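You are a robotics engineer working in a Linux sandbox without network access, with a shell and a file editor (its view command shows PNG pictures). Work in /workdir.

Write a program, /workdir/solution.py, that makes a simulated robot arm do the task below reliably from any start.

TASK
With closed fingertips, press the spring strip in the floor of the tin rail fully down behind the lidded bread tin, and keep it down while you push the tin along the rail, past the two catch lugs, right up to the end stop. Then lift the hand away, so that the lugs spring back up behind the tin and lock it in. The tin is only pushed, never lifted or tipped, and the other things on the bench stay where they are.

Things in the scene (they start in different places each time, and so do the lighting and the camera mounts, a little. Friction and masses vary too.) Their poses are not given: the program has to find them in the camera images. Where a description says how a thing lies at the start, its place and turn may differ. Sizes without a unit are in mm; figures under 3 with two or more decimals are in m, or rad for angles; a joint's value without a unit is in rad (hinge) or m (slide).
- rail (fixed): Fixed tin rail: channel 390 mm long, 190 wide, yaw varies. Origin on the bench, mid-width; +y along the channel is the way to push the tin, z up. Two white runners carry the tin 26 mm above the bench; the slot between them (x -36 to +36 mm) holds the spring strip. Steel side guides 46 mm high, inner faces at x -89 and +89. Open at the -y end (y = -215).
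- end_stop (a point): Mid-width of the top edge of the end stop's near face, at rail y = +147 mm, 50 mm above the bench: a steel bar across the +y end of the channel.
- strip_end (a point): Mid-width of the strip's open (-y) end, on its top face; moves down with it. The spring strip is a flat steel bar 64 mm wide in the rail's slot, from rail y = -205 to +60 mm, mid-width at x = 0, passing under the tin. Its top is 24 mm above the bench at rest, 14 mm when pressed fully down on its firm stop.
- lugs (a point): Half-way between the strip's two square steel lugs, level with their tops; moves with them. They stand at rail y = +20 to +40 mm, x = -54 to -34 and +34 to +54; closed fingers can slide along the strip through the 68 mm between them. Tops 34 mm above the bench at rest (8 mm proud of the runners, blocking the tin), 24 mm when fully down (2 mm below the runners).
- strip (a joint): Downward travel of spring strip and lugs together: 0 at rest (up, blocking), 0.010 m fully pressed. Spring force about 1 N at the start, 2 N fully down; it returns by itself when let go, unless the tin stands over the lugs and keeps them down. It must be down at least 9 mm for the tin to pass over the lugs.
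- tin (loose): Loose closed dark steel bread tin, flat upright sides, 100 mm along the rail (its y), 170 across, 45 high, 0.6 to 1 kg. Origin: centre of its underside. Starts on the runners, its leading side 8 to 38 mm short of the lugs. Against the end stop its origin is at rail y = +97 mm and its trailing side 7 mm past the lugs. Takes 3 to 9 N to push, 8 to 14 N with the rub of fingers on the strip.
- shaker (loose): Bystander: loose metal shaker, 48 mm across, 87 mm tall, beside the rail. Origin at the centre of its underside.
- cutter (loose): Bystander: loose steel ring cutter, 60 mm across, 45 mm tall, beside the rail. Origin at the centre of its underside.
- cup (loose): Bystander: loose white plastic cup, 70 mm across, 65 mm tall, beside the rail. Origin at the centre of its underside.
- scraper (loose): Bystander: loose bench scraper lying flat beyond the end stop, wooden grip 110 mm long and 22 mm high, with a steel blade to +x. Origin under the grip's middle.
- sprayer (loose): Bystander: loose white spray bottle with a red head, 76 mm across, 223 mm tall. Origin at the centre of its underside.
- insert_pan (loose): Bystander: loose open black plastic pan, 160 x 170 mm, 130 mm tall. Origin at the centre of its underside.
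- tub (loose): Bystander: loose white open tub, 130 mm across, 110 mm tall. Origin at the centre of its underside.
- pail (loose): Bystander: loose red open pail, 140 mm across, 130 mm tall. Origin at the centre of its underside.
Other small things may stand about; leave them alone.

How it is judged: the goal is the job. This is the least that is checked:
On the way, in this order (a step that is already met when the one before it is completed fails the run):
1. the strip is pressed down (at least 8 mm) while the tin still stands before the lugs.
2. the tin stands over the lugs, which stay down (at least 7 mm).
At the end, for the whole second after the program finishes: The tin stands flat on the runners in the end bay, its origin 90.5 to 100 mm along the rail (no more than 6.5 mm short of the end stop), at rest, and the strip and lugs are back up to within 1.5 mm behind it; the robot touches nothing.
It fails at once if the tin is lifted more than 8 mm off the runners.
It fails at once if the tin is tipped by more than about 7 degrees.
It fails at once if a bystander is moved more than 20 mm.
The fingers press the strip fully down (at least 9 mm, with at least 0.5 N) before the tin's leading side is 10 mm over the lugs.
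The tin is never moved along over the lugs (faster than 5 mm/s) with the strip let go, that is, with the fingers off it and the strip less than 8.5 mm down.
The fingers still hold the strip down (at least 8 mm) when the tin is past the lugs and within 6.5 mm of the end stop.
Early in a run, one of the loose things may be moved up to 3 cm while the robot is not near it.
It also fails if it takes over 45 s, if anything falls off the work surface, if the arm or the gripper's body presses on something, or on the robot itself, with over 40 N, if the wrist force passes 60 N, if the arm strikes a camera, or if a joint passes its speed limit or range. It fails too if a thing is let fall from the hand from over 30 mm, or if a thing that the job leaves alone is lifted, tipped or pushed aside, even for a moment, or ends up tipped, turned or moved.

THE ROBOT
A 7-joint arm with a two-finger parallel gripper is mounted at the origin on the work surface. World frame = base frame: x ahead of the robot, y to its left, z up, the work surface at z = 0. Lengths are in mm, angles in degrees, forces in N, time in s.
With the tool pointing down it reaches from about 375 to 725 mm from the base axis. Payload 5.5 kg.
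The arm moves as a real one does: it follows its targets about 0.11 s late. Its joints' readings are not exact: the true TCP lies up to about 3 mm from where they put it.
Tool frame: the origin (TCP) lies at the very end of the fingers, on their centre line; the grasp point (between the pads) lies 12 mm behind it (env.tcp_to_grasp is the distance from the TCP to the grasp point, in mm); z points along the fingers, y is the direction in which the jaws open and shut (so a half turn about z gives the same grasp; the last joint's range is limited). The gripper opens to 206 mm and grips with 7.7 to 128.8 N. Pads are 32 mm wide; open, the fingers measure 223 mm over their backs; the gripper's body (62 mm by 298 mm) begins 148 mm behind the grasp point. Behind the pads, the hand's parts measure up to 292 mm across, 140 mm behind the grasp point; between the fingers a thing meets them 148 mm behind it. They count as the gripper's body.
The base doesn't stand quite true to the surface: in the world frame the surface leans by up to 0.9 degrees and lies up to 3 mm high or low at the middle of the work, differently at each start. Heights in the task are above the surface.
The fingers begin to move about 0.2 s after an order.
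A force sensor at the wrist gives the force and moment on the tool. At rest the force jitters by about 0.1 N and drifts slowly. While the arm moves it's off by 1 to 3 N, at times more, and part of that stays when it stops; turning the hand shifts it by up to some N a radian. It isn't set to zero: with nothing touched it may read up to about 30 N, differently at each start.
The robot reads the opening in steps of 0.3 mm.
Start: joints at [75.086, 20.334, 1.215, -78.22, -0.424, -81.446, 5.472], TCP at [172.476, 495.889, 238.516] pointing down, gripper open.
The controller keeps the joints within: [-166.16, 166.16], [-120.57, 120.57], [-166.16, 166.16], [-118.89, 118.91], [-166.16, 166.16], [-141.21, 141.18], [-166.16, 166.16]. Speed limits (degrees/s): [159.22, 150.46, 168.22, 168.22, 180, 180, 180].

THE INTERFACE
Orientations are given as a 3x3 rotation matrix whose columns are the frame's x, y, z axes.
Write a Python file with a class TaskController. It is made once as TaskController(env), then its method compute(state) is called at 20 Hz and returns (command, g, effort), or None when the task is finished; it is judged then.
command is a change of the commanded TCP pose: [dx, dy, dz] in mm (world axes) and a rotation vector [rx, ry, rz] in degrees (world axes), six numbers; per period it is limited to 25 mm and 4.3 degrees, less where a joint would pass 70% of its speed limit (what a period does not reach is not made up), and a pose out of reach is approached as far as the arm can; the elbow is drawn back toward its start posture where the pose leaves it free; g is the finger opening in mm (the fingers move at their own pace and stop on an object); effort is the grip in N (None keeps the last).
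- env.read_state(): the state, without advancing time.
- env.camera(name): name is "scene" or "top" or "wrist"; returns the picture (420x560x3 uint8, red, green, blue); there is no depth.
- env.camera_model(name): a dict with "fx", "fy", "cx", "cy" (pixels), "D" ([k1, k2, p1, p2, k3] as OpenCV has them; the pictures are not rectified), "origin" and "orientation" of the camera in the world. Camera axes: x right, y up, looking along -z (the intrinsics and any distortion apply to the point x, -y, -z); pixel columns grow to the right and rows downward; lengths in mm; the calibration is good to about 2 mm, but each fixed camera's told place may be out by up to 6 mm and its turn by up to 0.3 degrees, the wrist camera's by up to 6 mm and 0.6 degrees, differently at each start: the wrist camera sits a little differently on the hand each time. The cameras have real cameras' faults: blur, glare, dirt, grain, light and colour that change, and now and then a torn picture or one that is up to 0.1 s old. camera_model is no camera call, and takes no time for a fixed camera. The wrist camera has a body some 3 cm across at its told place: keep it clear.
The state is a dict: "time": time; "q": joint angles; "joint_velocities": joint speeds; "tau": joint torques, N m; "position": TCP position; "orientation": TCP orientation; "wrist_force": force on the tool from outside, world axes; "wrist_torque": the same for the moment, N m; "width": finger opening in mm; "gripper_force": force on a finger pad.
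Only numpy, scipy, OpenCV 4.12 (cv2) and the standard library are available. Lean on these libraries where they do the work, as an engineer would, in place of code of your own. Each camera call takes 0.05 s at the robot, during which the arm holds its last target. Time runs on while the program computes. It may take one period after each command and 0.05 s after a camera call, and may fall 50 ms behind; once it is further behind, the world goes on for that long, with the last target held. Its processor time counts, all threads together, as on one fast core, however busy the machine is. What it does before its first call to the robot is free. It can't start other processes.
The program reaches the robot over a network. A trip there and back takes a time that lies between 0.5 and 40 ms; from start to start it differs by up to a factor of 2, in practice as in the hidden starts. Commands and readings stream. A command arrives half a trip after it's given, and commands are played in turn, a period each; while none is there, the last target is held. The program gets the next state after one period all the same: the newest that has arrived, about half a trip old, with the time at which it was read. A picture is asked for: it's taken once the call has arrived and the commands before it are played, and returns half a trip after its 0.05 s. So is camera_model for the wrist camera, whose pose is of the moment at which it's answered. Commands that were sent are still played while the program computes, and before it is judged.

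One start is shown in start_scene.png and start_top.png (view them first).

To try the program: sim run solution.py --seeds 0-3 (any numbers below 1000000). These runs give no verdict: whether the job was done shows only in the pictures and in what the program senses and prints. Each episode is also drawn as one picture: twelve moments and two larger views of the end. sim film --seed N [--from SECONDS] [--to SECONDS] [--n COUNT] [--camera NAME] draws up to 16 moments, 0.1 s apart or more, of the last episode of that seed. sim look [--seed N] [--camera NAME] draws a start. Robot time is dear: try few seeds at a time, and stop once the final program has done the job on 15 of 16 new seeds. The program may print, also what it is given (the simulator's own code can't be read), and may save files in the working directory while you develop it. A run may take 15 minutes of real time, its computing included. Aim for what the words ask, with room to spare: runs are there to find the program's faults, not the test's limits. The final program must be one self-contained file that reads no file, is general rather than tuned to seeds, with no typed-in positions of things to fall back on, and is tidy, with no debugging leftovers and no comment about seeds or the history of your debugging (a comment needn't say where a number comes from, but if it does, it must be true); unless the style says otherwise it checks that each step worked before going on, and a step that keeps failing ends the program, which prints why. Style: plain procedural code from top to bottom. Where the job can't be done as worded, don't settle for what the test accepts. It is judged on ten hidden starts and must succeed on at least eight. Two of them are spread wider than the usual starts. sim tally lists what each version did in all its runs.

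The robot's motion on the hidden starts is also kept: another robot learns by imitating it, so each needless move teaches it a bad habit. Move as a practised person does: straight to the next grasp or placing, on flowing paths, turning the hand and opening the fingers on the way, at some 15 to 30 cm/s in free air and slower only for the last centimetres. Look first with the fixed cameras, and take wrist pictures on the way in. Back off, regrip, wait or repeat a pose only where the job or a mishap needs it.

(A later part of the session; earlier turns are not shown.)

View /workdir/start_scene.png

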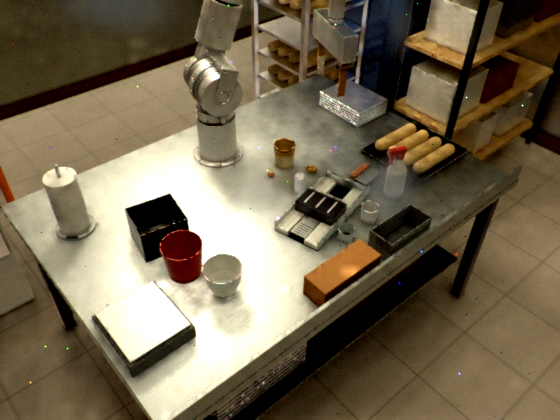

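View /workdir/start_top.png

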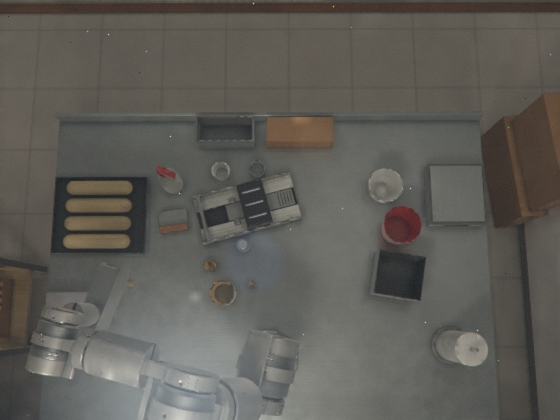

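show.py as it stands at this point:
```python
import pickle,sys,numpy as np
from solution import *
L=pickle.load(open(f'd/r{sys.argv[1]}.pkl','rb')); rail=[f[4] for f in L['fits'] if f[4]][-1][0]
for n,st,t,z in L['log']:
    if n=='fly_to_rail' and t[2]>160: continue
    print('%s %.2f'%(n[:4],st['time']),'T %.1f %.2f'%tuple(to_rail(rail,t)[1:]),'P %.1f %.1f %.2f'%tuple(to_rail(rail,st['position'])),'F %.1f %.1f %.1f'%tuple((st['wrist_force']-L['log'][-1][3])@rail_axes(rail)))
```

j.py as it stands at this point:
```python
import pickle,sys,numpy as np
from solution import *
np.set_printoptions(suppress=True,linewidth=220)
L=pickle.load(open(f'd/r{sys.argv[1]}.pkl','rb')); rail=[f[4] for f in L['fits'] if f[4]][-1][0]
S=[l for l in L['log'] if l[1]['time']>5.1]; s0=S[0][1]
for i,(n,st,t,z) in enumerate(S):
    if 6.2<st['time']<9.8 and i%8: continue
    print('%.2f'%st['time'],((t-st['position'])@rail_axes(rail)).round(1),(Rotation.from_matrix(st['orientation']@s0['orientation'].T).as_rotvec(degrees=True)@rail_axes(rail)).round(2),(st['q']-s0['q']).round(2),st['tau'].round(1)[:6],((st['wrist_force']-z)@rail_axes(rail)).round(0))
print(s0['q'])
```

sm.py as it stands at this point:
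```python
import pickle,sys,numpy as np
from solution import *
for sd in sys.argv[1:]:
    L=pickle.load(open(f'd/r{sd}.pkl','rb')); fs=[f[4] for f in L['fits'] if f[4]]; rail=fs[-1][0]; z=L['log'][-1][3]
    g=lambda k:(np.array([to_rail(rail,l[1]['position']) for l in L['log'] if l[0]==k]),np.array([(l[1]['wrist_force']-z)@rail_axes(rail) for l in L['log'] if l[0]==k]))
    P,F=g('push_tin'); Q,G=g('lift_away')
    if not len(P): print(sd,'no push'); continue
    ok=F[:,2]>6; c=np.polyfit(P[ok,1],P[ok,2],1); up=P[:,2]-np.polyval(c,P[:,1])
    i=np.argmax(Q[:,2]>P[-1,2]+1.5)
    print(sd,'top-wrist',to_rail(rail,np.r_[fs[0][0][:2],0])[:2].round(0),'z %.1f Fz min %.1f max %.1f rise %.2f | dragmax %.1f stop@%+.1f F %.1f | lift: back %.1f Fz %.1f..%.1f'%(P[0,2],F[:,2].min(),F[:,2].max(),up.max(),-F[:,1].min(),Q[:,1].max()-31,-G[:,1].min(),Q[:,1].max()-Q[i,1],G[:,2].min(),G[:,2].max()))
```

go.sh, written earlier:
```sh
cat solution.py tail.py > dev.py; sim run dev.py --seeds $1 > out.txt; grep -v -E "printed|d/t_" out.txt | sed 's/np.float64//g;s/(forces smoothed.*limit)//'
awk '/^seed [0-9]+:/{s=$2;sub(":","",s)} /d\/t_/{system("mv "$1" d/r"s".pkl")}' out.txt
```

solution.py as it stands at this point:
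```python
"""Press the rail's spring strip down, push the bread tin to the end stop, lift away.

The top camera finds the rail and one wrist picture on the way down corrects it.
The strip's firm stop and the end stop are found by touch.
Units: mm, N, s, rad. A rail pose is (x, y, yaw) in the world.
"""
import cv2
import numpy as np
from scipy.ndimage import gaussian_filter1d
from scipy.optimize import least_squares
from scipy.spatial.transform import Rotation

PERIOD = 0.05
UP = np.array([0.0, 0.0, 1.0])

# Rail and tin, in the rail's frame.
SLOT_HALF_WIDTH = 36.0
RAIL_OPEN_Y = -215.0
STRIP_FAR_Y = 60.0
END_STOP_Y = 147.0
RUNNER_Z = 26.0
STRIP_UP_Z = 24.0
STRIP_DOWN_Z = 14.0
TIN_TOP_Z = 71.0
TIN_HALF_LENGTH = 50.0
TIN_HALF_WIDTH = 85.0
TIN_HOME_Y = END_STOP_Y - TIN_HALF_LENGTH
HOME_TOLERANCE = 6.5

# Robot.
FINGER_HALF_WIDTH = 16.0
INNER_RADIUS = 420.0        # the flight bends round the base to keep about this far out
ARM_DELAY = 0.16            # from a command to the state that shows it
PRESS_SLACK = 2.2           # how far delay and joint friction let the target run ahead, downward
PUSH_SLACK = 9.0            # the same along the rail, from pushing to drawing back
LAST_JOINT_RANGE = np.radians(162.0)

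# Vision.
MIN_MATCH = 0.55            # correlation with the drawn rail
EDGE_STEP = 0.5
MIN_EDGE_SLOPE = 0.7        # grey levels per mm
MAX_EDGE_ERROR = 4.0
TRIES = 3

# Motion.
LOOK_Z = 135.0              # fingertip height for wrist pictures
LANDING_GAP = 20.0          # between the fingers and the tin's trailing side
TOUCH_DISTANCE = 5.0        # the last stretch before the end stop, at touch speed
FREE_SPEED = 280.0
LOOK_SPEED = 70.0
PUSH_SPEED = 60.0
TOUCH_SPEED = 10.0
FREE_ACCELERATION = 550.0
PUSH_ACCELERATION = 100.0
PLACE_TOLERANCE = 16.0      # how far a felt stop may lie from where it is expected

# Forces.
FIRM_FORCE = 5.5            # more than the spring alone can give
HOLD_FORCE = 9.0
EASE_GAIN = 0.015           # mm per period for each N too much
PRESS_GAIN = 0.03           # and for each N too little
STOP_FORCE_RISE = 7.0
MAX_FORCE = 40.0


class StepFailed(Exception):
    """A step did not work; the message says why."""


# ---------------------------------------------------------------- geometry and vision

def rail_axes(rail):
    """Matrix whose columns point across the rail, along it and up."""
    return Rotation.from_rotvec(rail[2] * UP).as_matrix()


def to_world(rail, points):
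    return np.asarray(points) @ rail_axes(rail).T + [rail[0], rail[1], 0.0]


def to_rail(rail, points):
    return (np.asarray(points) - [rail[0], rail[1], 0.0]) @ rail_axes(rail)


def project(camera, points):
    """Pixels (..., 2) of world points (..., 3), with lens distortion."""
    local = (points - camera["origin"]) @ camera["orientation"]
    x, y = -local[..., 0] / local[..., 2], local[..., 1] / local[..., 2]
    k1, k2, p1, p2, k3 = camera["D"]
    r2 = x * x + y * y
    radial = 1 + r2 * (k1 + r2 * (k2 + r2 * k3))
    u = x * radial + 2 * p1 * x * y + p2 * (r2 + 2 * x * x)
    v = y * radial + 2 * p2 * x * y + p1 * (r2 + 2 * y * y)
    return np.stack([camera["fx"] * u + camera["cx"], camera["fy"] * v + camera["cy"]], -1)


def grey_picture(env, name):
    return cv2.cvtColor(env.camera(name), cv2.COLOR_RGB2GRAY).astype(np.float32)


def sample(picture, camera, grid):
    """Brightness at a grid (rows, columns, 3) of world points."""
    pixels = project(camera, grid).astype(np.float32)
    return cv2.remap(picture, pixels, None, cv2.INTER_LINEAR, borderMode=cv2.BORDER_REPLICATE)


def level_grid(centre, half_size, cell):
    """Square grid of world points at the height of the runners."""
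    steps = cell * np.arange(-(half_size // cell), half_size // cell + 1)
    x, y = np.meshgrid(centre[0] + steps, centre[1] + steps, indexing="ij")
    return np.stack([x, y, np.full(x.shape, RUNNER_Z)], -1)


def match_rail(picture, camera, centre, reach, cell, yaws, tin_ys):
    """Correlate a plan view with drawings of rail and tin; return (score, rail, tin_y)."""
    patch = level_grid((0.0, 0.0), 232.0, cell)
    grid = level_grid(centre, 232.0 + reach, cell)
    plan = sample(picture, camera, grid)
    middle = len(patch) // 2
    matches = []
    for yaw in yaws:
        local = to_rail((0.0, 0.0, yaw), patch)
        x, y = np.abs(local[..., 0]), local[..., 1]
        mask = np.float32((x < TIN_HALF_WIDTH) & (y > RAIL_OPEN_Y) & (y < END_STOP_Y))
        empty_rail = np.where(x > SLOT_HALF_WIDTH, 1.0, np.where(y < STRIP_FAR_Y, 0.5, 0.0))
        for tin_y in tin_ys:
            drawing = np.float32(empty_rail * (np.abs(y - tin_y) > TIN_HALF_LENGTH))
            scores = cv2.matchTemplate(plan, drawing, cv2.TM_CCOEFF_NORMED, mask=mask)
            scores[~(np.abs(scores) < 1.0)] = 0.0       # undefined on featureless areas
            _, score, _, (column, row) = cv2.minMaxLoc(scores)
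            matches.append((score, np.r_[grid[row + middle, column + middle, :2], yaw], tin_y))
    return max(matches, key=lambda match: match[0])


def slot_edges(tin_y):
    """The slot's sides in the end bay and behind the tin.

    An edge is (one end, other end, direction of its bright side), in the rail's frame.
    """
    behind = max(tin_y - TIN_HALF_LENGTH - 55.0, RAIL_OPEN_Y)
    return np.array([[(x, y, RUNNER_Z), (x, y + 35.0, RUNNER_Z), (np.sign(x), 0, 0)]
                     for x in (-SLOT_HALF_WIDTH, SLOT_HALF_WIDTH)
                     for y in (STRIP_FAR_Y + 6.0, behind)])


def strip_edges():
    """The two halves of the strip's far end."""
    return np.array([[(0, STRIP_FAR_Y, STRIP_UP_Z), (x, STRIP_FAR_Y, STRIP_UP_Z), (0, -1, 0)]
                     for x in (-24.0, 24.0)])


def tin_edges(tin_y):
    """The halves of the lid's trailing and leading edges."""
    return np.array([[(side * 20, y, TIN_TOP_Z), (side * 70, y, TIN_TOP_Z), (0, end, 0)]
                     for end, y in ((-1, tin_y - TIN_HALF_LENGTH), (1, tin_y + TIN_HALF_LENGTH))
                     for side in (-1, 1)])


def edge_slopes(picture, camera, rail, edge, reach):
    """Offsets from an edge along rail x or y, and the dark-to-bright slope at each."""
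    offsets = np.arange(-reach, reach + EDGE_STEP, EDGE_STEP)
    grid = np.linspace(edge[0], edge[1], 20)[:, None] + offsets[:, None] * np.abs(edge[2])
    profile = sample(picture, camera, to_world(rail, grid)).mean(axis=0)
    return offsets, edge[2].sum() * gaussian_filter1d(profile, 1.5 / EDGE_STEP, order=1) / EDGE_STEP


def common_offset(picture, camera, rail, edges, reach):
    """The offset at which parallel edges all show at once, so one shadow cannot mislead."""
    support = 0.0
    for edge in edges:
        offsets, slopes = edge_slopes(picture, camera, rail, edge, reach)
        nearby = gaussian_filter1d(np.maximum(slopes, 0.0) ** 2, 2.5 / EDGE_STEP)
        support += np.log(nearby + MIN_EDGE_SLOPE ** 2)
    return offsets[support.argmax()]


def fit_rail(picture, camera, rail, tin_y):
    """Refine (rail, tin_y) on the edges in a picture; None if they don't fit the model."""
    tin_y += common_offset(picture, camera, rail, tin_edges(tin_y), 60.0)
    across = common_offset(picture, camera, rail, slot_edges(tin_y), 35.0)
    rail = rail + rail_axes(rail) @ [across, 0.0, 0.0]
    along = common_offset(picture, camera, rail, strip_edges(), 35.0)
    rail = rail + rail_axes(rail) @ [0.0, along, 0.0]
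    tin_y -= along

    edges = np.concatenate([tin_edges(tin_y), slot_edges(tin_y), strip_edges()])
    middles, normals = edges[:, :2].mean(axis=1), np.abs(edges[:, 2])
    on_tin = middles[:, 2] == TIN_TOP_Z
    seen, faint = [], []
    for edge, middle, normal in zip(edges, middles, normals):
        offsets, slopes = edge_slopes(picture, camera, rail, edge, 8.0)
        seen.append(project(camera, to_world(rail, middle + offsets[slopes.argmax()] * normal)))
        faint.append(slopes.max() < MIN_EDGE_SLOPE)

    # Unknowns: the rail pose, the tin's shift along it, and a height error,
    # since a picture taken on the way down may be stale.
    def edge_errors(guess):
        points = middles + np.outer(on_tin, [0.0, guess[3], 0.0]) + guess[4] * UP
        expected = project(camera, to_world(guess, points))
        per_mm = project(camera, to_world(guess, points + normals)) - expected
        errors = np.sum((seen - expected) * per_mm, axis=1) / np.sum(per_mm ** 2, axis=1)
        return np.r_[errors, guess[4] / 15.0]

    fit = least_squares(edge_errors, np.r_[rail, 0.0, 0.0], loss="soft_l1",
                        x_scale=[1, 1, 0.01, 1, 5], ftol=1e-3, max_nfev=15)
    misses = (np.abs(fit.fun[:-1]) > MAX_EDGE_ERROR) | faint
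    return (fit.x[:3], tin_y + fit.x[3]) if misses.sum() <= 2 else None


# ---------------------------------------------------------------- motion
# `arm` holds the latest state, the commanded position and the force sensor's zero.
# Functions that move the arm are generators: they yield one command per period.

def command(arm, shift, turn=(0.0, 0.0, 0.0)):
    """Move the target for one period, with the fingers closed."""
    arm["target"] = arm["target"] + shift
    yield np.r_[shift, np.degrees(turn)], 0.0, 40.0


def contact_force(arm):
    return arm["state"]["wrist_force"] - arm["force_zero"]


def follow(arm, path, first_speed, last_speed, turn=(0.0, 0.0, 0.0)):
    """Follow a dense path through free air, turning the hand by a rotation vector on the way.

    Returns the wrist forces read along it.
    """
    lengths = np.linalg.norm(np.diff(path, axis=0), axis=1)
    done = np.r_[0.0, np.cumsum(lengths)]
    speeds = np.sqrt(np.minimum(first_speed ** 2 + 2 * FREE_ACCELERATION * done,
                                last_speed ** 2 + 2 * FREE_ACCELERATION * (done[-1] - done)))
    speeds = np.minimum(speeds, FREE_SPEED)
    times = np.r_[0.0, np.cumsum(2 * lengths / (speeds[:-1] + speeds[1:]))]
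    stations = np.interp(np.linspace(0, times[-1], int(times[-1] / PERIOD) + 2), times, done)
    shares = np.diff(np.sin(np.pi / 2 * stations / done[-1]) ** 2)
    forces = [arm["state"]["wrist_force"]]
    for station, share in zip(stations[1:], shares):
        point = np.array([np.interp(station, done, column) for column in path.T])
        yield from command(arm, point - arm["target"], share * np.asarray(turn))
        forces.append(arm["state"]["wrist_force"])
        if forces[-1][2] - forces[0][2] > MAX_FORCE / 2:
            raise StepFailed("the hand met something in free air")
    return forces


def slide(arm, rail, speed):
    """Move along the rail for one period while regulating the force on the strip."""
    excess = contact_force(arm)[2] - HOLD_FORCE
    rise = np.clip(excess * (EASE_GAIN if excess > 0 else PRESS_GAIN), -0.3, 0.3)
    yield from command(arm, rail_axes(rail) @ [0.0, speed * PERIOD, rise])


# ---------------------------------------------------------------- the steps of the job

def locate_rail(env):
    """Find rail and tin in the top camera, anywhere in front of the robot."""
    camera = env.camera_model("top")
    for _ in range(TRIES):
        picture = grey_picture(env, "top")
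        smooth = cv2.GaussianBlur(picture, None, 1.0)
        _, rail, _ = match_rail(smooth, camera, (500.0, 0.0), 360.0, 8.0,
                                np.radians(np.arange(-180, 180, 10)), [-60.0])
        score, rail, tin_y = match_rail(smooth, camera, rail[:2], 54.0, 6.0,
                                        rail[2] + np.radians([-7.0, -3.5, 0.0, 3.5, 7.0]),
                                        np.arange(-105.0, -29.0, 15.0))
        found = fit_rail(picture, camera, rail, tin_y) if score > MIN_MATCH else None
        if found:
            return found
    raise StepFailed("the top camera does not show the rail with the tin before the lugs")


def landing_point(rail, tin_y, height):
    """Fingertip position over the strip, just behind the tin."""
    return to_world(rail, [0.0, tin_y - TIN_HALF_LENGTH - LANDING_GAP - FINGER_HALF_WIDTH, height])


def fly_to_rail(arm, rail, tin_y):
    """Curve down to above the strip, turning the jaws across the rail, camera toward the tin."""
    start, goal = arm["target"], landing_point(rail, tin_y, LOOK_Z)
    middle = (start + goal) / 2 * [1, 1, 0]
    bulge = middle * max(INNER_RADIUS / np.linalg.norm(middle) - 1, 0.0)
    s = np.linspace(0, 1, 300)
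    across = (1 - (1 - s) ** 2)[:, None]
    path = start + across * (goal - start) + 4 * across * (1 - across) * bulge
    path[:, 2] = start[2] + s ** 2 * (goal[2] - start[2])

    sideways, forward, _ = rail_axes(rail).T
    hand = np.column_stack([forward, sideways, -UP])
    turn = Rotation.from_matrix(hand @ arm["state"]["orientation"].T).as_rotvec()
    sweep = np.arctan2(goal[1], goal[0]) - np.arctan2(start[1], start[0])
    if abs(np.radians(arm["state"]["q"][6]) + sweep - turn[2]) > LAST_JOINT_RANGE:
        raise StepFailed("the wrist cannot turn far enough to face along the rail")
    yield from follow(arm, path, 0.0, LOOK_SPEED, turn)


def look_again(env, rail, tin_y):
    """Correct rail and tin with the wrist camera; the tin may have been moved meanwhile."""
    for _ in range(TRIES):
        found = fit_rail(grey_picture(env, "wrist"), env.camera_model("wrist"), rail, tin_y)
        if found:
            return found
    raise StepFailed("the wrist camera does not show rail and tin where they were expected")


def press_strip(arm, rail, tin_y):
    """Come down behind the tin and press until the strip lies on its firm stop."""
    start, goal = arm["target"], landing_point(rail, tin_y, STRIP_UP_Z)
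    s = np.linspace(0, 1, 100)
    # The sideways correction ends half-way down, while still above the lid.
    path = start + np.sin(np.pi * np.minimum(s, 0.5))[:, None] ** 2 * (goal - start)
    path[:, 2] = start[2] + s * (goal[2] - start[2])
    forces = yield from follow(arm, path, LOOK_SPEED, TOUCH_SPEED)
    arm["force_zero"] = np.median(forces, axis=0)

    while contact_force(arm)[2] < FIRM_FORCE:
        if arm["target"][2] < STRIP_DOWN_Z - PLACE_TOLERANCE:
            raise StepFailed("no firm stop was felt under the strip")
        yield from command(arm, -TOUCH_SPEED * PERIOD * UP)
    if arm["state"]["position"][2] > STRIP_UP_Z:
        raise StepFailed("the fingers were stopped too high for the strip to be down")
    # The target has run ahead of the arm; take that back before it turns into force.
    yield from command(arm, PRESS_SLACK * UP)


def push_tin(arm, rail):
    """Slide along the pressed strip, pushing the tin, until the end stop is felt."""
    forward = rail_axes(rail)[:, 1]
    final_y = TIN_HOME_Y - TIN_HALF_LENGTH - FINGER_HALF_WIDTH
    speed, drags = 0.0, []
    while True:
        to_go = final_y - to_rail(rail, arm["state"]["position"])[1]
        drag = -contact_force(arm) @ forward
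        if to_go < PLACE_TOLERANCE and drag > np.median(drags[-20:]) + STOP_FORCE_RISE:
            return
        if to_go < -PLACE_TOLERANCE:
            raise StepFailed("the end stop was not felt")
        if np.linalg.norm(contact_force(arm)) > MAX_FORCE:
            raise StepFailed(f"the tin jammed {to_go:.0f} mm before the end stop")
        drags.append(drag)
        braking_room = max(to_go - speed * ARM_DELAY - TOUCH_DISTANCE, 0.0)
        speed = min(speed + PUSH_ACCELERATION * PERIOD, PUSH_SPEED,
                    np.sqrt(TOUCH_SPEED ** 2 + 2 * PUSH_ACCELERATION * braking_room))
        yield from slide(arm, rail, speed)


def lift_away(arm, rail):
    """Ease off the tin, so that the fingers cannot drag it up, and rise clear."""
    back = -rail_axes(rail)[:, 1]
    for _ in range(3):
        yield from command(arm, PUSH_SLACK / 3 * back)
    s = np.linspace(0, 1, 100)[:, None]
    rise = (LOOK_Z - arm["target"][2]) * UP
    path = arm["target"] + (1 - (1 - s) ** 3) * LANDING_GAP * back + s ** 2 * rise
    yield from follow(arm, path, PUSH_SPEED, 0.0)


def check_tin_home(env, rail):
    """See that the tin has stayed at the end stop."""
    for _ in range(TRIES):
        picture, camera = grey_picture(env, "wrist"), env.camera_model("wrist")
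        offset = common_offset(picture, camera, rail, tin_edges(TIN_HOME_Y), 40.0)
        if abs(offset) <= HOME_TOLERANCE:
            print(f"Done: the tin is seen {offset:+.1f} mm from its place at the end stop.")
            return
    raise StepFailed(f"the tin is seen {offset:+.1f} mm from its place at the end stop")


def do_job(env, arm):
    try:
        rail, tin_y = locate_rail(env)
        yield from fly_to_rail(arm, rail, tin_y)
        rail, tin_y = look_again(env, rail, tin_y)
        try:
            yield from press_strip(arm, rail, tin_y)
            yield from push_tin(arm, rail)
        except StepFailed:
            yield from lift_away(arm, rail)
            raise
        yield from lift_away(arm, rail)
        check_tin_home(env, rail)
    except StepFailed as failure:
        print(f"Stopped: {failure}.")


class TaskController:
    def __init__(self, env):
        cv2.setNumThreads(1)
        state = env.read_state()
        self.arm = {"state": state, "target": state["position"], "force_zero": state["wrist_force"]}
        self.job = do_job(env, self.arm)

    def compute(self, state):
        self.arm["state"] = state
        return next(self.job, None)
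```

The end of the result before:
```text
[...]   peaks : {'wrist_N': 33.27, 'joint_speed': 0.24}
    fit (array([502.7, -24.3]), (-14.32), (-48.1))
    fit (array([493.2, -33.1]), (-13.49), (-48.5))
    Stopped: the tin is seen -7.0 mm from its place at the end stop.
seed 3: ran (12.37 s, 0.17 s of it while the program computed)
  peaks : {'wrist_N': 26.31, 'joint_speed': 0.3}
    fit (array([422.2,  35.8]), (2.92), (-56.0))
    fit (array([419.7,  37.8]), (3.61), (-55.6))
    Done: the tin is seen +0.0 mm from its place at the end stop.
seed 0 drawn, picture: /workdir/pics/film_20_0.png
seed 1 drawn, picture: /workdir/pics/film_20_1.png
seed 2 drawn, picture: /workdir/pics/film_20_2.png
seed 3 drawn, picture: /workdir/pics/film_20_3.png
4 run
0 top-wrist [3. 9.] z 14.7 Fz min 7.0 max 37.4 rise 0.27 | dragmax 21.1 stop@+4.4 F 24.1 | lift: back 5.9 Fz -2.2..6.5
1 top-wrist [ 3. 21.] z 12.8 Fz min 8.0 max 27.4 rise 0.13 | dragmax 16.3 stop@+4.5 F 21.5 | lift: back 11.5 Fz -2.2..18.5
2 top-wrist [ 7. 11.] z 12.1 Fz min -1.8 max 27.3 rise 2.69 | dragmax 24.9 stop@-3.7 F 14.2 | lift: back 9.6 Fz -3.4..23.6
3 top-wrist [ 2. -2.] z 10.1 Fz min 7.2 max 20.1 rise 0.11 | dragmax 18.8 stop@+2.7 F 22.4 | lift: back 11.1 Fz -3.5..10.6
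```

```bash
cd /workdir; python3 show.py 2 | awk '$2>5.2' | head -112; echo; python3 show.py 0 | grep -B4 push | head -45; python3 j.py 2 | head -42
```

```text
pres 5.22 T -134.5 13.00 P 0.2 -134.1 14.96 F 1.3 1.2 1.4
pres 5.27 T -134.5 12.50 P 0.2 -134.1 14.46 F 1.5 1.3 1.9
pres 5.32 T -134.5 12.00 P 0.2 -134.1 13.95 F 1.5 1.5 1.5
pres 5.37 T -134.5 11.50 P 0.2 -134.1 13.45 F 1.2 1.5 1.7
pres 5.42 T -134.5 11.00 P 0.2 -134.1 12.94 F 0.9 1.6 2.1
pres 5.47 T -134.5 13.20 P 0.2 -134.1 12.45 F 1.1 1.3 5.7
push 5.52 T -134.3 13.30 P 0.2 -134.1 12.09 F 0.4 2.4 15.4
push 5.57 T -133.8 13.44 P 0.2 -134.1 11.99 F -0.3 4.0 18.4
push 5.62 T -133.0 13.60 P 0.3 -134.2 11.92 F -2.3 3.6 20.2
push 5.67 T -132.0 13.79 P 0.4 -134.1 11.88 F -4.3 2.2 21.7
push 5.72 T -130.8 14.01 P 0.4 -134.1 11.84 F -6.0 1.1 23.5
push 5.77 T -129.3 14.27 P 0.4 -134.1 11.76 F -4.6 -0.7 26.0
push 5.82 T -127.5 14.54 P 0.3 -134.1 11.70 F -3.4 -1.8 27.3
push 5.87 T -125.5 14.78 P 0.3 -134.1 11.81 F -4.2 -4.2 25.0
push 5.92 T -123.3 14.95 P 0.3 -133.9 12.00 F -3.0 -9.2 20.2
push 5.97 T -120.8 15.02 P 0.2 -133.7 12.27 F -0.4 -15.5 13.8
push 6.02 T -118.0 15.01 P 0.1 -132.7 12.47 F 0.4 -10.2 8.6
push 6.07 T -115.0 15.01 P -0.0 -130.3 12.48 F -0.5 -9.9 9.2
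push 6.12 T -112.0 15.03 P -0.2 -127.6 12.47 F 0.3 -11.1 9.8
push 6.17 T -109.0 15.05 P -0.3 -125.0 12.49 F 0.3 -11.6 10.7
push 6.22 T -106.0 15.07 P -0.4 -122.1 12.52 F 0.5 -11.9 10.5
push 6.27 T -103.0 15.10 P -0.5 -119.1 12.55 F 0.8 -13.3 11.0
push 6.32 T -100.0 15.14 P -0.6 -116.1 12.59 F 0.1 -12.1 11.3
push 6.37 T -97.0 15.17 P -0.7 -113.1 12.62 F -0.1 -11.2 11.3
push 6.42 T -94.0 15.21 P -0.8 -110.1 12.66 F 0.1 -12.8 11.2
push 6.47 T -91.0 15.24 P -0.8 -107.3 12.70 F 0.3 -12.3 11.4
push 6.52 T -88.0 15.27 P -0.9 -104.4 12.74 F 0.6 -14.2 10.9
push 6.57 T -85.0 15.30 P -1.0 -101.5 12.76 F 0.9 -14.6 10.9
push 6.62 T -82.0 15.33 P -1.0 -98.6 12.80 F -0.0 -16.3 10.8
push 6.67 T -79.0 15.35 P -1.0 -95.7 12.83 F -0.6 -16.1 10.8
push 6.72 T -76.0 15.38 P -1.0 -92.8 12.87 F 0.8 -14.9 10.8
push 6.77 T -73.0 15.42 P -1.0 -89.8 12.90 F 0.8 -15.2 11.9
push 6.82 T -70.0 15.48 P -1.0 -86.9 12.93 F 1.2 -15.4 12.8
push 6.87 T -67.0 15.55 P -0.9 -84.0 12.96 F 0.2 -16.1 13.2
push 6.92 T -64.0 15.61 P -0.9 -81.0 13.00 F -0.5 -16.8 13.3
push 6.97 T -61.0 15.66 P -0.8 -78.1 13.04 F -0.3 -16.5 12.2
push 7.02 T -58.0 15.70 P -0.7 -75.1 13.07 F -0.0 -16.1 11.9
push 7.07 T -55.0 15.75 P -0.7 -72.1 13.10 F -0.7 -16.3 12.2
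push 7.12 T -52.0 15.82 P -0.6 -69.1 13.13 F 0.6 -16.6 13.3
push 7.17 T -49.0 15.89 P -0.5 -66.3 13.16 F 0.4 -17.4 14.1
push 7.22 T -46.0 15.98 P -0.5 -63.4 13.18 F -0.1 -18.3 14.8
push 7.27 T -43.0 16.09 P -0.5 -60.6 13.21 F 0.2 -20.1 16.8
push 7.32 T -40.0 16.21 P -0.5 -57.9 13.23 F -0.8 -20.7 16.7
push 7.37 T -37.0 16.35 P -0.6 -55.1 13.26 F -0.3 -20.7 18.1
push 7.42 T -34.0 16.50 P -0.6 -52.4 13.29 F 0.6 -22.2 19.0
push 7.47 T -31.0 16.67 P -0.7 -49.6 13.30 F 0.9 -22.7 20.6
push 7.52 T -28.0 16.86 P -0.7 -46.9 13.32 F 1.2 -23.0 21.3
push 7.57 T -25.0 17.07 P -0.8 -44.2 13.35 F 1.2 -24.3 23.4
push 7.62 T -22.0 17.29 P -1.1 -41.5 13.38 F 2.7 -24.9 23.6
push 7.67 T -19.0 17.45 P -1.3 -38.6 13.45 F 2.5 -22.4 19.6
push 7.72 T -16.0 17.55 P -1.6 -35.3 13.50 F 1.3 -20.6 15.5
push 7.77 T -13.0 17.61 P -1.8 -31.8 13.57 F -0.2 -17.8 13.0
push 7.82 T -10.0 17.65 P -2.0 -28.2 13.64 F -0.3 -15.9 11.6
push 7.87 T -7.0 17.64 P -2.1 -24.6 13.71 F -0.9 -13.7 8.9
push 7.92 T -4.0 17.56 P -2.1 -20.9 13.79 F -0.2 -11.1 6.3
push 7.97 T -1.0 17.40 P -2.1 -17.3 13.88 F -0.3 -8.1 3.7
push 8.02 T 2.0 17.17 P -2.1 -13.6 13.97 F -0.2 -4.4 1.3
push 8.07 T 5.0 16.93 P -2.0 -9.9 14.08 F -0.7 -3.6 0.9
push 8.12 T 8.0 16.69 P -2.0 -6.2 14.30 F 0.4 -3.8 1.0
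push 8.17 T 11.0 16.42 P -1.9 -2.5 14.71 F -0.2 -4.9 -0.1
push 8.22 T 13.8 16.14 P -1.4 1.3 15.26 F -1.1 -4.4 -0.2
push 8.27 T 16.3 15.86 P -0.7 5.3 15.81 F -1.1 -3.5 -0.5
push 8.32 T 18.4 15.56 P 0.0 9.4 16.32 F -0.4 -1.0 -1.8
push 8.37 T 20.2 15.26 P 0.6 13.3 16.72 F -0.4 -1.2 -1.6
push 8.42 T 21.6 14.96 P 0.9 16.7 16.94 F 0.6 -1.3 -1.4
push 8.47 T 22.8 14.78 P 1.0 19.3 16.89 F 1.2 -2.7 3.0
push 8.52 T 23.7 14.60 P 1.0 21.1 16.62 F 0.2 -2.8 3.2
push 8.57 T 24.4 14.44 P 0.8 22.4 16.22 F 0.6 -3.9 3.6
push 8.62 T 25.1 14.30 P 0.7 23.1 15.84 F 0.5 -5.0 4.2
push 8.67 T 25.7 14.17 P 0.5 23.7 15.49 F 0.9 -4.9 4.8
push 8.72 T 26.2 14.04 P 0.4 24.2 15.19 F 1.0 -5.1 4.5
push 8.77 T 26.7 13.90 P 0.3 24.8 14.95 F 0.7 -5.1 4.6
push 8.82 T 27.2 13.78 P 0.1 25.3 14.77 F 0.9 -5.4 5.0
push 8.87 T 27.7 13.67 P 0.1 25.8 14.63 F 0.7 -5.2 5.3
push 8.92 T 28.2 13.55 P -0.0 26.2 14.51 F 0.6 -5.2 4.9
push 8.97 T 28.7 13.42 P -0.1 26.6 14.40 F 0.5 -5.3 4.8
push 9.02 T 29.2 13.35 P -0.2 27.1 14.30 F 0.3 -6.5 6.5
push 9.07 T 29.7 13.36 P -0.2 27.2 14.25 F -0.6 -9.9 9.9
push 9.12 T 30.2 13.42 P -0.2 27.2 14.20 F -1.4 -10.8 12.6
lift 9.17 T 27.2 13.42 P -0.2 27.2 14.19 F -2.0 -12.9 13.1
lift 9.22 T 24.2 13.42 P -0.1 27.3 14.20 F -2.8 -13.6 12.9
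lift 9.27 T 21.2 13.42 P -0.1 27.3 14.20 F -3.2 -14.2 13.0
lift 9.32 T 17.7 13.89 P -0.1 27.2 14.18 F -4.7 -3.9 11.3
lift 9.37 T 13.4 16.19 P 0.1 26.8 14.10 F -8.9 13.1 16.4
lift 9.42 T 9.7 20.99 P 0.4 26.2 13.97 F -9.8 21.6 23.6
lift 9.47 T 6.8 27.87 P 0.8 25.0 14.03 F -5.8 20.8 17.5
lift 9.52 T 4.8 36.37 P 0.9 21.7 15.23 F 1.9 2.5 -0.2
lift 9.57 T 3.4 46.32 P -1.3 17.7 17.99 F 2.7 0.1 -2.6
lift 9.62 T 2.5 57.61 P -4.6 13.7 22.96 F -1.0 -1.5 -3.4
lift 9.67 T 1.8 70.20 P -6.6 10.6 30.50 F -0.4 -0.1 -2.0
lift 9.72 T 1.5 82.51 P -6.9 8.7 40.32 F 0.8 -1.4 -1.5
lift 9.77 T 1.3 93.52 P -6.2 7.6 51.93 F 0.0 -1.6 -2.4
lift 9.82 T 1.3 103.24 P -5.0 7.2 64.64 F 0.0 -2.2 -2.3
lift 9.87 T 1.2 111.67 P -3.5 7.1 77.50 F -0.6 0.1 -0.3
lift 9.92 T 1.2 118.79 P -2.0 7.2 89.58 F -0.5 -1.1 1.5
lift 9.97 T 1.2 124.60 P -0.8 7.0 100.27 F 0.2 -1.0 3.0
lift 10.02 T 1.2 129.11 P -0.3 6.6 109.33 F -1.1 1.0 2.9
lift 10.07 T 1.2 132.38 P -0.1 6.1 116.76 F -0.2 -0.5 3.0
lift 10.12 T 1.2 133.74 P -0.1 5.5 122.69 F 0.1 -0.6 0.4
lift 10.17 T 1.2 135.00 P -0.2 4.7 127.29 F 0.2 -0.2 1.4
end 10.22 T 1.2 135.00 P -0.1 3.8 130.58 F 0.0 -0.5 1.1

pres 5.47 T -127.5 14.00 P 0.5 -127.1 16.49 F 1.1 0.7 2.1
pres 5.52 T -127.5 13.50 P 0.5 -127.1 16.06 F 0.9 0.5 2.4
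pres 5.57 T -127.5 13.00 P 0.5 -127.1 15.56 F 1.2 0.6 2.5
pres 5.62 T -127.5 15.20 P 0.5 -127.1 15.03 F 0.2 1.9 14.0
push 5.67 T -127.3 15.41 P 0.5 -127.2 14.72 F -0.4 3.1 23.2
push 5.72 T -126.8 15.68 P 0.6 -127.2 14.62 F -2.8 4.1 26.5
push 5.77 T -126.0 15.98 P 0.7 -127.2 14.52 F -5.7 4.2 29.3
push 5.82 T -125.0 16.28 P 0.7 -127.2 14.44 F -8.6 3.6 32.0
push 5.87 T -123.8 16.58 P 0.7 -127.2 14.33 F -8.0 1.4 35.5
push 5.92 T -122.3 16.88 P 0.7 -127.2 14.28 F -6.2 0.3 37.4
push 5.97 T -120.5 17.18 P 0.6 -127.1 14.43 F -5.6 -2.2 33.7
push 6.02 T -118.5 17.44 P 0.5 -127.1 14.67 F -3.1 -5.0 26.7
push 6.07 T -116.3 17.60 P 0.4 -127.0 14.94 F 1.8 -8.2 19.3
push 6.12 T -113.8 17.63 P 0.2 -126.7 15.21 F 4.6 -10.9 11.4
push 6.17 T -111.0 17.64 P -0.1 -125.5 15.30 F 1.7 -9.8 9.4
push 6.22 T -108.0 17.67 P -0.6 -123.6 15.25 F 2.6 -12.4 11.3
push 6.27 T -105.0 17.72 P -1.1 -121.5 15.24 F 1.7 -13.1 12.0
push 6.32 T -102.0 17.77 P -1.5 -119.0 15.29 F 1.1 -13.1 12.3
push 6.37 T -99.0 17.81 P -1.9 -116.1 15.31 F 1.2 -12.8 11.7
push 6.42 T -96.0 17.85 P -2.2 -113.0 15.34 F -0.5 -12.7 11.8
push 6.47 T -93.0 17.90 P -2.3 -110.0 15.36 F -0.3 -13.6 12.5
push 6.52 T -90.0 17.95 P -2.3 -107.1 15.39 F -0.7 -14.2 12.1
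push 6.57 T -87.0 18.00 P -2.3 -104.0 15.42 F -0.6 -14.0 12.2
push 6.62 T -84.0 18.04 P -2.4 -101.1 15.47 F -0.2 -13.4 11.6
push 6.67 T -81.0 18.07 P -2.4 -98.2 15.50 F 1.0 -13.5 11.4
push 6.72 T -78.0 18.12 P -2.4 -95.3 15.52 F 0.7 -14.5 12.3
push 6.77 T -75.0 18.15 P -2.4 -92.3 15.55 F -0.2 -14.6 11.1
push 6.82 T -72.0 18.18 P -2.4 -89.3 15.58 F 0.1 -14.6 11.1
push 6.87 T -69.0 18.23 P -2.4 -86.4 15.61 F 0.0 -14.3 12.4
push 6.92 T -66.0 18.28 P -2.4 -83.4 15.64 F -1.1 -14.5 12.2
push 6.97 T -63.0 18.32 P -2.4 -80.4 15.67 F -0.1 -14.4 11.3
push 7.02 T -60.0 18.35 P -2.3 -77.3 15.70 F -0.2 -14.3 11.3
push 7.07 T -57.0 18.39 P -2.3 -74.3 15.72 F -0.4 -14.4 11.3
push 7.12 T -54.0 18.42 P -2.3 -71.3 15.76 F -0.6 -13.7 11.5
push 7.17 T -51.0 18.47 P -2.3 -68.3 15.79 F -0.2 -13.3 12.2
push 7.22 T -48.0 18.50 P -2.3 -65.3 15.81 F -0.5 -13.7 10.7
push 7.27 T -45.0 18.52 P -2.3 -62.4 15.84 F -0.7 -13.7 10.4
push 7.32 T -42.0 18.55 P -2.2 -59.3 15.87 F 0.2 -13.6 10.9
push 7.37 T -39.0 18.58 P -2.2 -56.3 15.89 F 0.2 -13.9 11.0
push 7.42 T -36.0 18.61 P -2.2 -53.4 15.92 F -0.9 -14.1 11.2
push 7.47 T -33.0 18.64 P -2.2 -50.4 15.95 F -0.8 -13.8 10.9
push 7.52 T -30.0 18.67 P -2.2 -47.4 15.97 F -0.0 -14.1 10.8
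push 7.57 T -27.0 18.69 P -2.1 -44.4 16.00 F 0.0 -13.8 10.4
push 7.62 T -24.0 18.71 P -2.1 -41.4 16.02 F -0.2 -14.3 10.6
push 7.67 T -21.0 18.73 P -2.1 -38.5 16.05 F -0.8 -14.4 10.4
5.12 [-0.3 -0.5 -2. ] [0. 0. 0.] [0. 0. 0. 0. 0. 0. 0.] [-19.4 -39.3   4.7  10.1  -7.1   4.4] [1. 1. 1.]
5.17 [-0.2 -0.4 -2. ] [-0.  0.  0.] [-0.06  0.02  0.09 -0.06 -0.05  0.08  0.05] [-19.4 -38.9   4.8  10.   -7.1   4.3] [1. 1. 1.]
5.22 [-0.2 -0.4 -2. ] [-0.  0.  0.] [-0.12  0.03  0.18 -0.11 -0.11  0.16  0.09] [-19.4 -38.8   4.8   9.9  -7.1   4.3] [1. 1. 1.]
5.27 [-0.2 -0.4 -2. ] [-0.  0.  0.] [-0.18  0.05  0.27 -0.16 -0.16  0.23  0.13] [-19.5 -38.8   4.7   9.9  -7.1   4.3] [1. 1. 2.]
5.32 [-0.2 -0.4 -2. ] [-0.    0.01  0.  ] [-0.24  0.06  0.35 -0.22 -0.21  0.31  0.18] [-19.5 -38.7   4.8   9.8  -7.    4.3] [1. 1. 1.]
5.37 [-0.2 -0.4 -1.9] [-0.    0.01  0.  ] [-0.3   0.08  0.44 -0.27 -0.26  0.39  0.22] [-19.3 -38.7   4.8   9.7  -7.1   4.2] [1. 1. 2.]
5.42 [-0.2 -0.4 -1.9] [-0.01  0.01  0.  ] [-0.36  0.1   0.52 -0.32 -0.31  0.47  0.26] [-19.5 -38.9   4.8   9.8  -7.1   4.2] [1. 2. 2.]
5.47 [-0.2 -0.4  0.8] [-0.01  0.01  0.  ] [-0.41  0.12  0.6  -0.37 -0.35  0.54  0.3 ] [-19.5 -38.8   4.8   9.6  -7.    4.2] [1. 1. 6.]
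5.52 [-0.2 -0.1  1.2] [-0.01  0.01  0.01] [-0.47  0.13  0.68 -0.41 -0.4   0.6   0.34] [-18.9 -46.4   4.7  10.   -7.    3.9] [ 0.  2. 15.]
5.57 [-0.2  0.4  1.4] [-0.01  0.02  0.  ] [-0.51  0.13  0.74 -0.41 -0.46  0.6   0.39] [-18.6 -67.6   4.7  10.5  -7.4   1.8] [-0.  4. 18.]
5.62 [-0.3  1.1  1.7] [-0.03  0.03 -0.  ] [-0.54  0.13  0.8  -0.41 -0.52  0.6   0.46] [-18.3 -75.1   5.3  10.   -7.3   0.7] [-2.  4. 20.]
5.67 [-0.4  2.1  1.9] [-0.05  0.05 -0.01] [-0.56  0.13  0.86 -0.42 -0.59  0.59  0.54] [-16.9 -81.    6.3   8.8  -6.9   0.1] [-4.  2. 22.]
5.72 [-0.4  3.4  2.2] [-0.08  0.06 -0.02] [-0.56  0.13  0.9  -0.42 -0.67  0.59  0.64] [-11.7 -87.3   7.5   8.   -6.1  -0.3] [-6.  1. 24.]
5.77 [-0.4  4.8  2.5] [-0.11  0.08 -0.06] [-0.56  0.13  0.95 -0.43 -0.74  0.59  0.78] [ -2.9 -94.4   8.5   7.9  -5.5  -0.5] [-5. -1. 26.]
5.82 [-0.3  6.6  2.8] [-0.14  0.1  -0.13] [-0.56  0.12  1.   -0.45 -0.82  0.59  0.94] [  8.5 -98.5   9.4   6.8  -5.   -0.8] [-3. -2. 27.]
5.87 [-0.3  8.6  3. ] [-0.17  0.1  -0.23] [-0.56  0.1   1.04 -0.47 -0.9   0.59  1.13] [ 22.3 -98.1  10.1   6.5  -4.4  -1.1] [-4. -4. 25.]
5.92 [-0.3 10.7  2.9] [-0.21  0.09 -0.34] [-0.54  0.06  1.09 -0.5  -0.98  0.6   1.35] [ 29.7 -98.   11.8   7.3  -3.3  -1.5] [-3. -9. 20.]
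5.97 [-0.2 13.   2.8] [-0.27  0.09 -0.43] [-0.46  0.01  1.11 -0.54 -1.1   0.6   1.62] [ 33.1 -98.3  15.    7.6  -1.   -1.7] [ -0. -16.  14.]
6.02 [-0.1 14.6  2.5] [-0.3   0.1  -0.51] [-0.32 -0.04  1.14 -0.58 -1.17  0.6   1.9 ] [ 32.6 -99.3  15.4   7.9  -2.   -1.7] [  0. -10.   9.]
6.07 [ 0.  15.3  2.5] [-0.27  0.11 -0.56] [-0.12 -0.08  1.2  -0.64 -1.17  0.6   2.2 ] [ 30.1 -99.9  13.3   8.4  -3.5  -1.6] [ -0. -10.   9.]
6.12 [ 0.2 15.6  2.6] [-0.25  0.13 -0.57] [ 0.13 -0.12  1.27 -0.69 -1.2   0.6   2.53] [ 28.7 -99.7  12.3   8.6  -3.   -1.3] [  0. -11.  10.]
6.17 [ 0.3 16.   2.6] [-0.26  0.15 -0.54] [ 0.41 -0.16  1.33 -0.74 -1.27  0.6   2.89] [ 27.5 -99.5  12.6   8.5  -2.3  -1. ] [  0. -12.  11.]
6.32 [ 0.6 16.1  2.5] [-0.28  0.2  -0.51] [ 1.37 -0.27  1.48 -0.89 -1.41  0.6   4.03] [ 24.3 -98.8  13.7   8.5  -2.1   0.3] [  0. -12.  11.]
6.72 [ 1.  16.8  2.5] [-0.34  0.27 -0.52] [ 3.91 -0.49  1.86 -1.15 -1.77  0.6   7.13] [ 26.2 -98.5  16.    9.4  -1.3   1.6] [  1. -15.  11.]
7.12 [ 0.6 17.1  2.7] [-0.36  0.23 -0.53] [ 6.44 -0.6   2.24 -1.21 -2.07  0.6  10.2 ] [ 26.8 -98.4  16.9  11.2  -0.7   0.6] [  1. -17.  13.]
7.52 [ 0.7 18.9  3.5] [-0.48  0.18 -0.57] [ 8.91 -0.65  2.58 -1.21 -2.46  0.6  13.26] [ 29.9 -94.9  21.9  23.4   1.7  -3.8] [  1. -23.  21.]
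7.92 [ 2.1 16.9  3.8] [-0.33  0.28 -0.56] [11.39 -0.66  3.1  -0.97 -2.61  0.29 16.29] [ 23.6 -84.3  12.8  30.7  -2.9  -4.3] [ -0. -11.   6.]
8.32 [-0.   9.  -0.8] [-0.03  0.   -0.18] [14.11 -0.66  3.68 -0.23 -2.71 -0.07 19.24] [ 16.2 -46.8   7.9  30.6  -6.   -4.5] [-0. -1. -2.]
8.72 [-0.4  2.  -1.2] [-0.04 -0.03 -0.01] [15.52 -0.36  4.    0.15 -2.93 -0.11 20.92] [ 18.9 -41.1  10.1  30.   -4.8  -4.2] [ 1. -5.  5.]
9.12 [ 0.2  3.  -0.8] [-0.12  0.05 -0.06] [15.78 -0.25  4.19  0.19 -3.12 -0.12 21.51] [ 22.5 -37.7  13.1  30.9  -3.   -2.6] [ -1. -11.  13.]
9.52 [ -0.9 -16.9  21.1] [0.03 0.11 0.68] [14.81 -0.41  4.45  0.19 -3.12 -0.29 20.03] [ -25.8 -152.7  -11.5   19.3   -5.3   -8.6] [ 2.  3. -0.]
9.82 [ 5.  -5.9 38.6] [-0.03  0.73  0.47] [13.39 -4.75  4.38  2.52 -3.71 -7.54 19.24] [ -14.7 -101.4  -17.6   39.9   -6.9   -6. ] [ 0. -2. -2.]
9.87 [ 3.5 -5.9 34.2] [0.01 0.55 0.57] [13.36 -5.68  4.38  3.43 -3.86 -9.2  19.24] [-17.5 -83.6 -14.9  33.3  -6.8  -5.4] [-1.  0. -0.]
9.92 [ 2.  -6.  29.2] [0.05 0.37 0.57] [ 13.34  -6.52   4.38   4.31  -4.   -10.74  19.34] [-19.2 -72.5 -11.2  28.8  -6.8  -5.2] [-1. -1.  2.]
9.97 [ 0.8 -5.8 24.3] [0.06 0.23 0.55] [ 13.31  -7.24   4.38   5.13  -4.13 -12.12  19.43] [-20.  -68.4  -6.9  26.8  -6.8  -4.9] [ 0. -1.  3.]
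10.02 [ 0.3 -5.4 19.8] [0.06 0.14 0.51] [ 13.28  -7.83   4.38   5.84  -4.24 -13.34  19.52] [-20.1 -69.1  -2.6  26.5  -6.7  -4.8] [-1.  1.  3.]
10.07 [ 0.1 -4.9 15.6] [0.04 0.11 0.47] [ 13.25  -8.3    4.38   6.43  -4.34 -14.37  19.6 ] [-19.7 -71.7   1.8  26.9  -6.8  -4.5] [-0. -1.  3.]
10.12 [ 0.1 -4.3 11.1] [0.02 0.11 0.41] [ 13.21  -8.66   4.38   6.92  -4.42 -15.22  19.67] [-21.5 -76.7   5.3  27.1  -6.8  -4.3] [ 0. -1.  0.]
10.17 [ 0.2 -3.5  7.7] [-0.01  0.11  0.34] [ 13.15  -8.94   4.38   7.3   -4.49 -15.89  19.73] [-21.8 -78.3   8.4  26.2  -6.8  -4. ] [ 0. -0.  1.]
10.22 [ 0.1 -2.6  4.4] [-0.03  0.1   0.25] [ 13.07  -9.15   4.38   7.56  -4.54 -16.35  19.78] [-20.4 -79.2  10.7  26.6  -6.8  -4.1] [ 0. -0.  1.]
[  -7.43065633   31.59701403   -9.437673   -101.07406143    6.74223984  -47.85490672  -95.6986226 ]
```

```bash
cd /workdir; sed -n '1,8p' ed.py > edh.py; cat edh.py > ed.py; cat >> ed.py <<'E'
between('PRESS_SLACK =','LAST_JOINT_RANGE =','''HAND_LENGTH = 400.0         # from the wrist's centre to the fingertips
TOUCH_LEAD = 1.5            # how far the target is ahead of the arm at touch speed
SHOULDER_SLACK = 2.8        # vertical target travel lost to friction when the shoulder reverses
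PUSH_SLACK = 9.0            # the same along the rail, from pushing to drawing back
INWARD_RATE = -0.06         # least change of the arm's reach per mm pushed that keeps
OUTWARD_RATE = 0.26         # shoulder and elbow turning one way
''')
rep('STOP_FORCE_RISE = 7.0','STOP_FORCE_RISE = 8.0\nMIN_STOP_FORCE = 11.0       # more than the sliding tin can resist')
rep('def slide(arm, rail, speed):','def slide(arm, rail, speed, turn):')
rep('speed * PERIOD, rise])','speed * PERIOD, rise], turn)')
between('    # The target has run ahead','def lift_away','''

def push_tin(arm, rail):
    """Slide along the pressed strip, pushing the tin; return whether the end stop was felt.

    A joint that reverses sticks for a moment, which would lift the fingers off the strip.
    So where needed the hand leans a few degrees, to keep the arm only folding or only unfolding.
    """
    forward = rail_axes(rail)[:, 1]
    final_y = TIN_HOME_Y - TIN_HALF_LENGTH - FINGER_HALF_WIDTH
    middle = (arm["target"] + to_world(rail, [0.0, final_y, 0.0])) / 2
    folding = outward(middle) @ forward < (INWARD_RATE + OUTWARD_RATE) / 2
    # Take back the target's lead from the descent before it turns into force.
    yield from command(arm, (TOUCH_LEAD + (SHOULDER_SLACK if folding else 0.0)) * UP)

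    speed, pushes = 0.0, []
    while True:
        to_go = final_y - to_rail(rail, arm["state"]["position"])[1]
        force = contact_force(arm)
        pushes.append(-force @ forward - force[2])      # the rub is about as large as the press
        stop_force = max(np.median(pushes[-40:]) + STOP_FORCE_RISE, MIN_STOP_FORCE)
        if to_go < PLACE_TOLERANCE and pushes[-1] > stop_force:
            return True
        if to_go < -PLACE_TOLERANCE or np.linalg.norm(force) > MAX_FORCE:
            return False

        braking_room = max(to_go - speed * ARM_DELAY - TOUCH_DISTANCE, 0.0)
        speed = min(speed + PUSH_ACCELERATION * PERIOD,
                    np.sqrt(TOUCH_SPEED ** 2 + 2 * PUSH_ACCELERATION * braking_room),
                    np.interp(force[2], [0.0, FIRM_FORCE], [TOUCH_SPEED, PUSH_SPEED]))
        out = outward(arm["target"])
        rate = out @ forward
        wanted_rate = min(rate, INWARD_RATE) if folding else max(rate, OUTWARD_RATE)
        lean = (wanted_rate - rate) * speed * PERIOD / HAND_LENGTH
        yield from slide(arm, rail, speed, lean * np.sign(np.cross(UP, out) @ forward) * forward)


''')
rep('def project(','''def outward(point):
    """Level unit vector from the robot's base toward a point."""
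    return np.r_[point[:2], 0.0] / np.linalg.norm(point[:2])


def project(''')
rep('''    middle = (start + goal) / 2 * [1, 1, 0]
    bulge = middle * max(INNER_RADIUS / np.linalg.norm(middle) - 1, 0.0)
''','''    middle = (start + goal) / 2
    bulge = outward(middle) * max(INNER_RADIUS - np.linalg.norm(middle[:2]), 0.0)
''')
rep('s ** 2 * rise','s ** 1.5 * rise')
rep('MAX_FORCE = 40.0','MAX_FORCE = 42.0')
rep('TOUCH_DISTANCE = 5.0','TOUCH_DISTANCE = 4.0')
between('def check_tin_home','class TaskController','''def look_at_tin(env, rail, expected_y):
    """The tin's place along the rail; a picture that surprises is taken again."""
    for _ in range(TRIES):
        picture, camera = grey_picture(env, "wrist"), env.camera_model("wrist")
        offset = common_offset(picture, camera, rail, tin_edges(expected_y), 40.0)
        if abs(offset) <= HOME_TOLERANCE:
            break
    return expected_y + offset


def lock_tin_in(env, arm, rail, tin_y):
    """Press, push and lift away; once more if the tin has not reached the end stop."""
    for _ in range(2):
        try:
            yield from press_strip(arm, rail, tin_y)
        except StepFailed:
            yield from lift_away(arm, rail)
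            raise
        felt_stop = yield from push_tin(arm, rail)
        pushed_to = to_rail(rail, arm["state"]["position"])[1] + FINGER_HALF_WIDTH + TIN_HALF_LENGTH
        yield from lift_away(arm, rail)
        tin_y = look_at_tin(env, rail, TIN_HOME_Y if felt_stop else pushed_to)
        if tin_y >= TIN_HOME_Y - HOME_TOLERANCE:
            return tin_y
    raise StepFailed(f"the tin stays {TIN_HOME_Y - tin_y:.0f} mm short of the end stop")


def do_job(env, arm):
    try:
        rail, tin_y = locate_rail(env)
        yield from fly_to_rail(arm, rail, tin_y)
        rail, tin_y = look_again(env, rail, tin_y)
        tin_y = yield from lock_tin_in(env, arm, rail, tin_y)
        print(f"Done: the tin is seen {tin_y - TIN_HOME_Y:+.1f} mm from its place at the end stop.")
    except StepFailed as failure:
        print(f"Stopped: {failure}.")


''')
open('solution.py','w').write(s)
E
python3 ed.py; sed -i 's/"printed|d\/t_"/"printed|d\/t_|drawn"/' go.sh; bash go.sh 0,2,5; python3 sm.py 0 2 5; for s in 2 5; do python3 show.py $s | grep push | awk 'NR<16||NR%3==0'; done
```

```text
seed 0: ran (12.32 s, 0.17 s of it while the program computed)
  peaks : {'wrist_N': 27.89, 'joint_speed': 0.24}
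    fit (array([ 548.4, -122.3]), (-16.5), (-41.5))
    fit (array([ 542.7, -130.4]), (-15.16), (-41.4))
    Done: the tin is seen +0.0 mm from its place at the end stop.
seed 2: ran (12.57 s, 0.17 s of it while the program computed)
  peaks : {'wrist_N': 23.94, 'joint_speed': 0.24}
    fit (array([502.7, -24.3]), (-14.32), (-48.1))
    fit (array([493.2, -33.1]), (-13.49), (-48.5))
    Done: the tin is seen -2.5 mm from its place at the end stop.
seed 5: ran (11.51 s, 0.15 s of it while the program computed)
  peaks : {'wrist_N': 27.31, 'joint_speed': 0.26}
    fit (array([576.6,  50.5]), (-7.79), (-57.5))
    fit (array([580.5,  54.3]), (-6.8), (-58.7))
    Done: the tin is seen -3.0 mm from its place at the end stop.
3 run
0 no push
2 no push
5 no push
```

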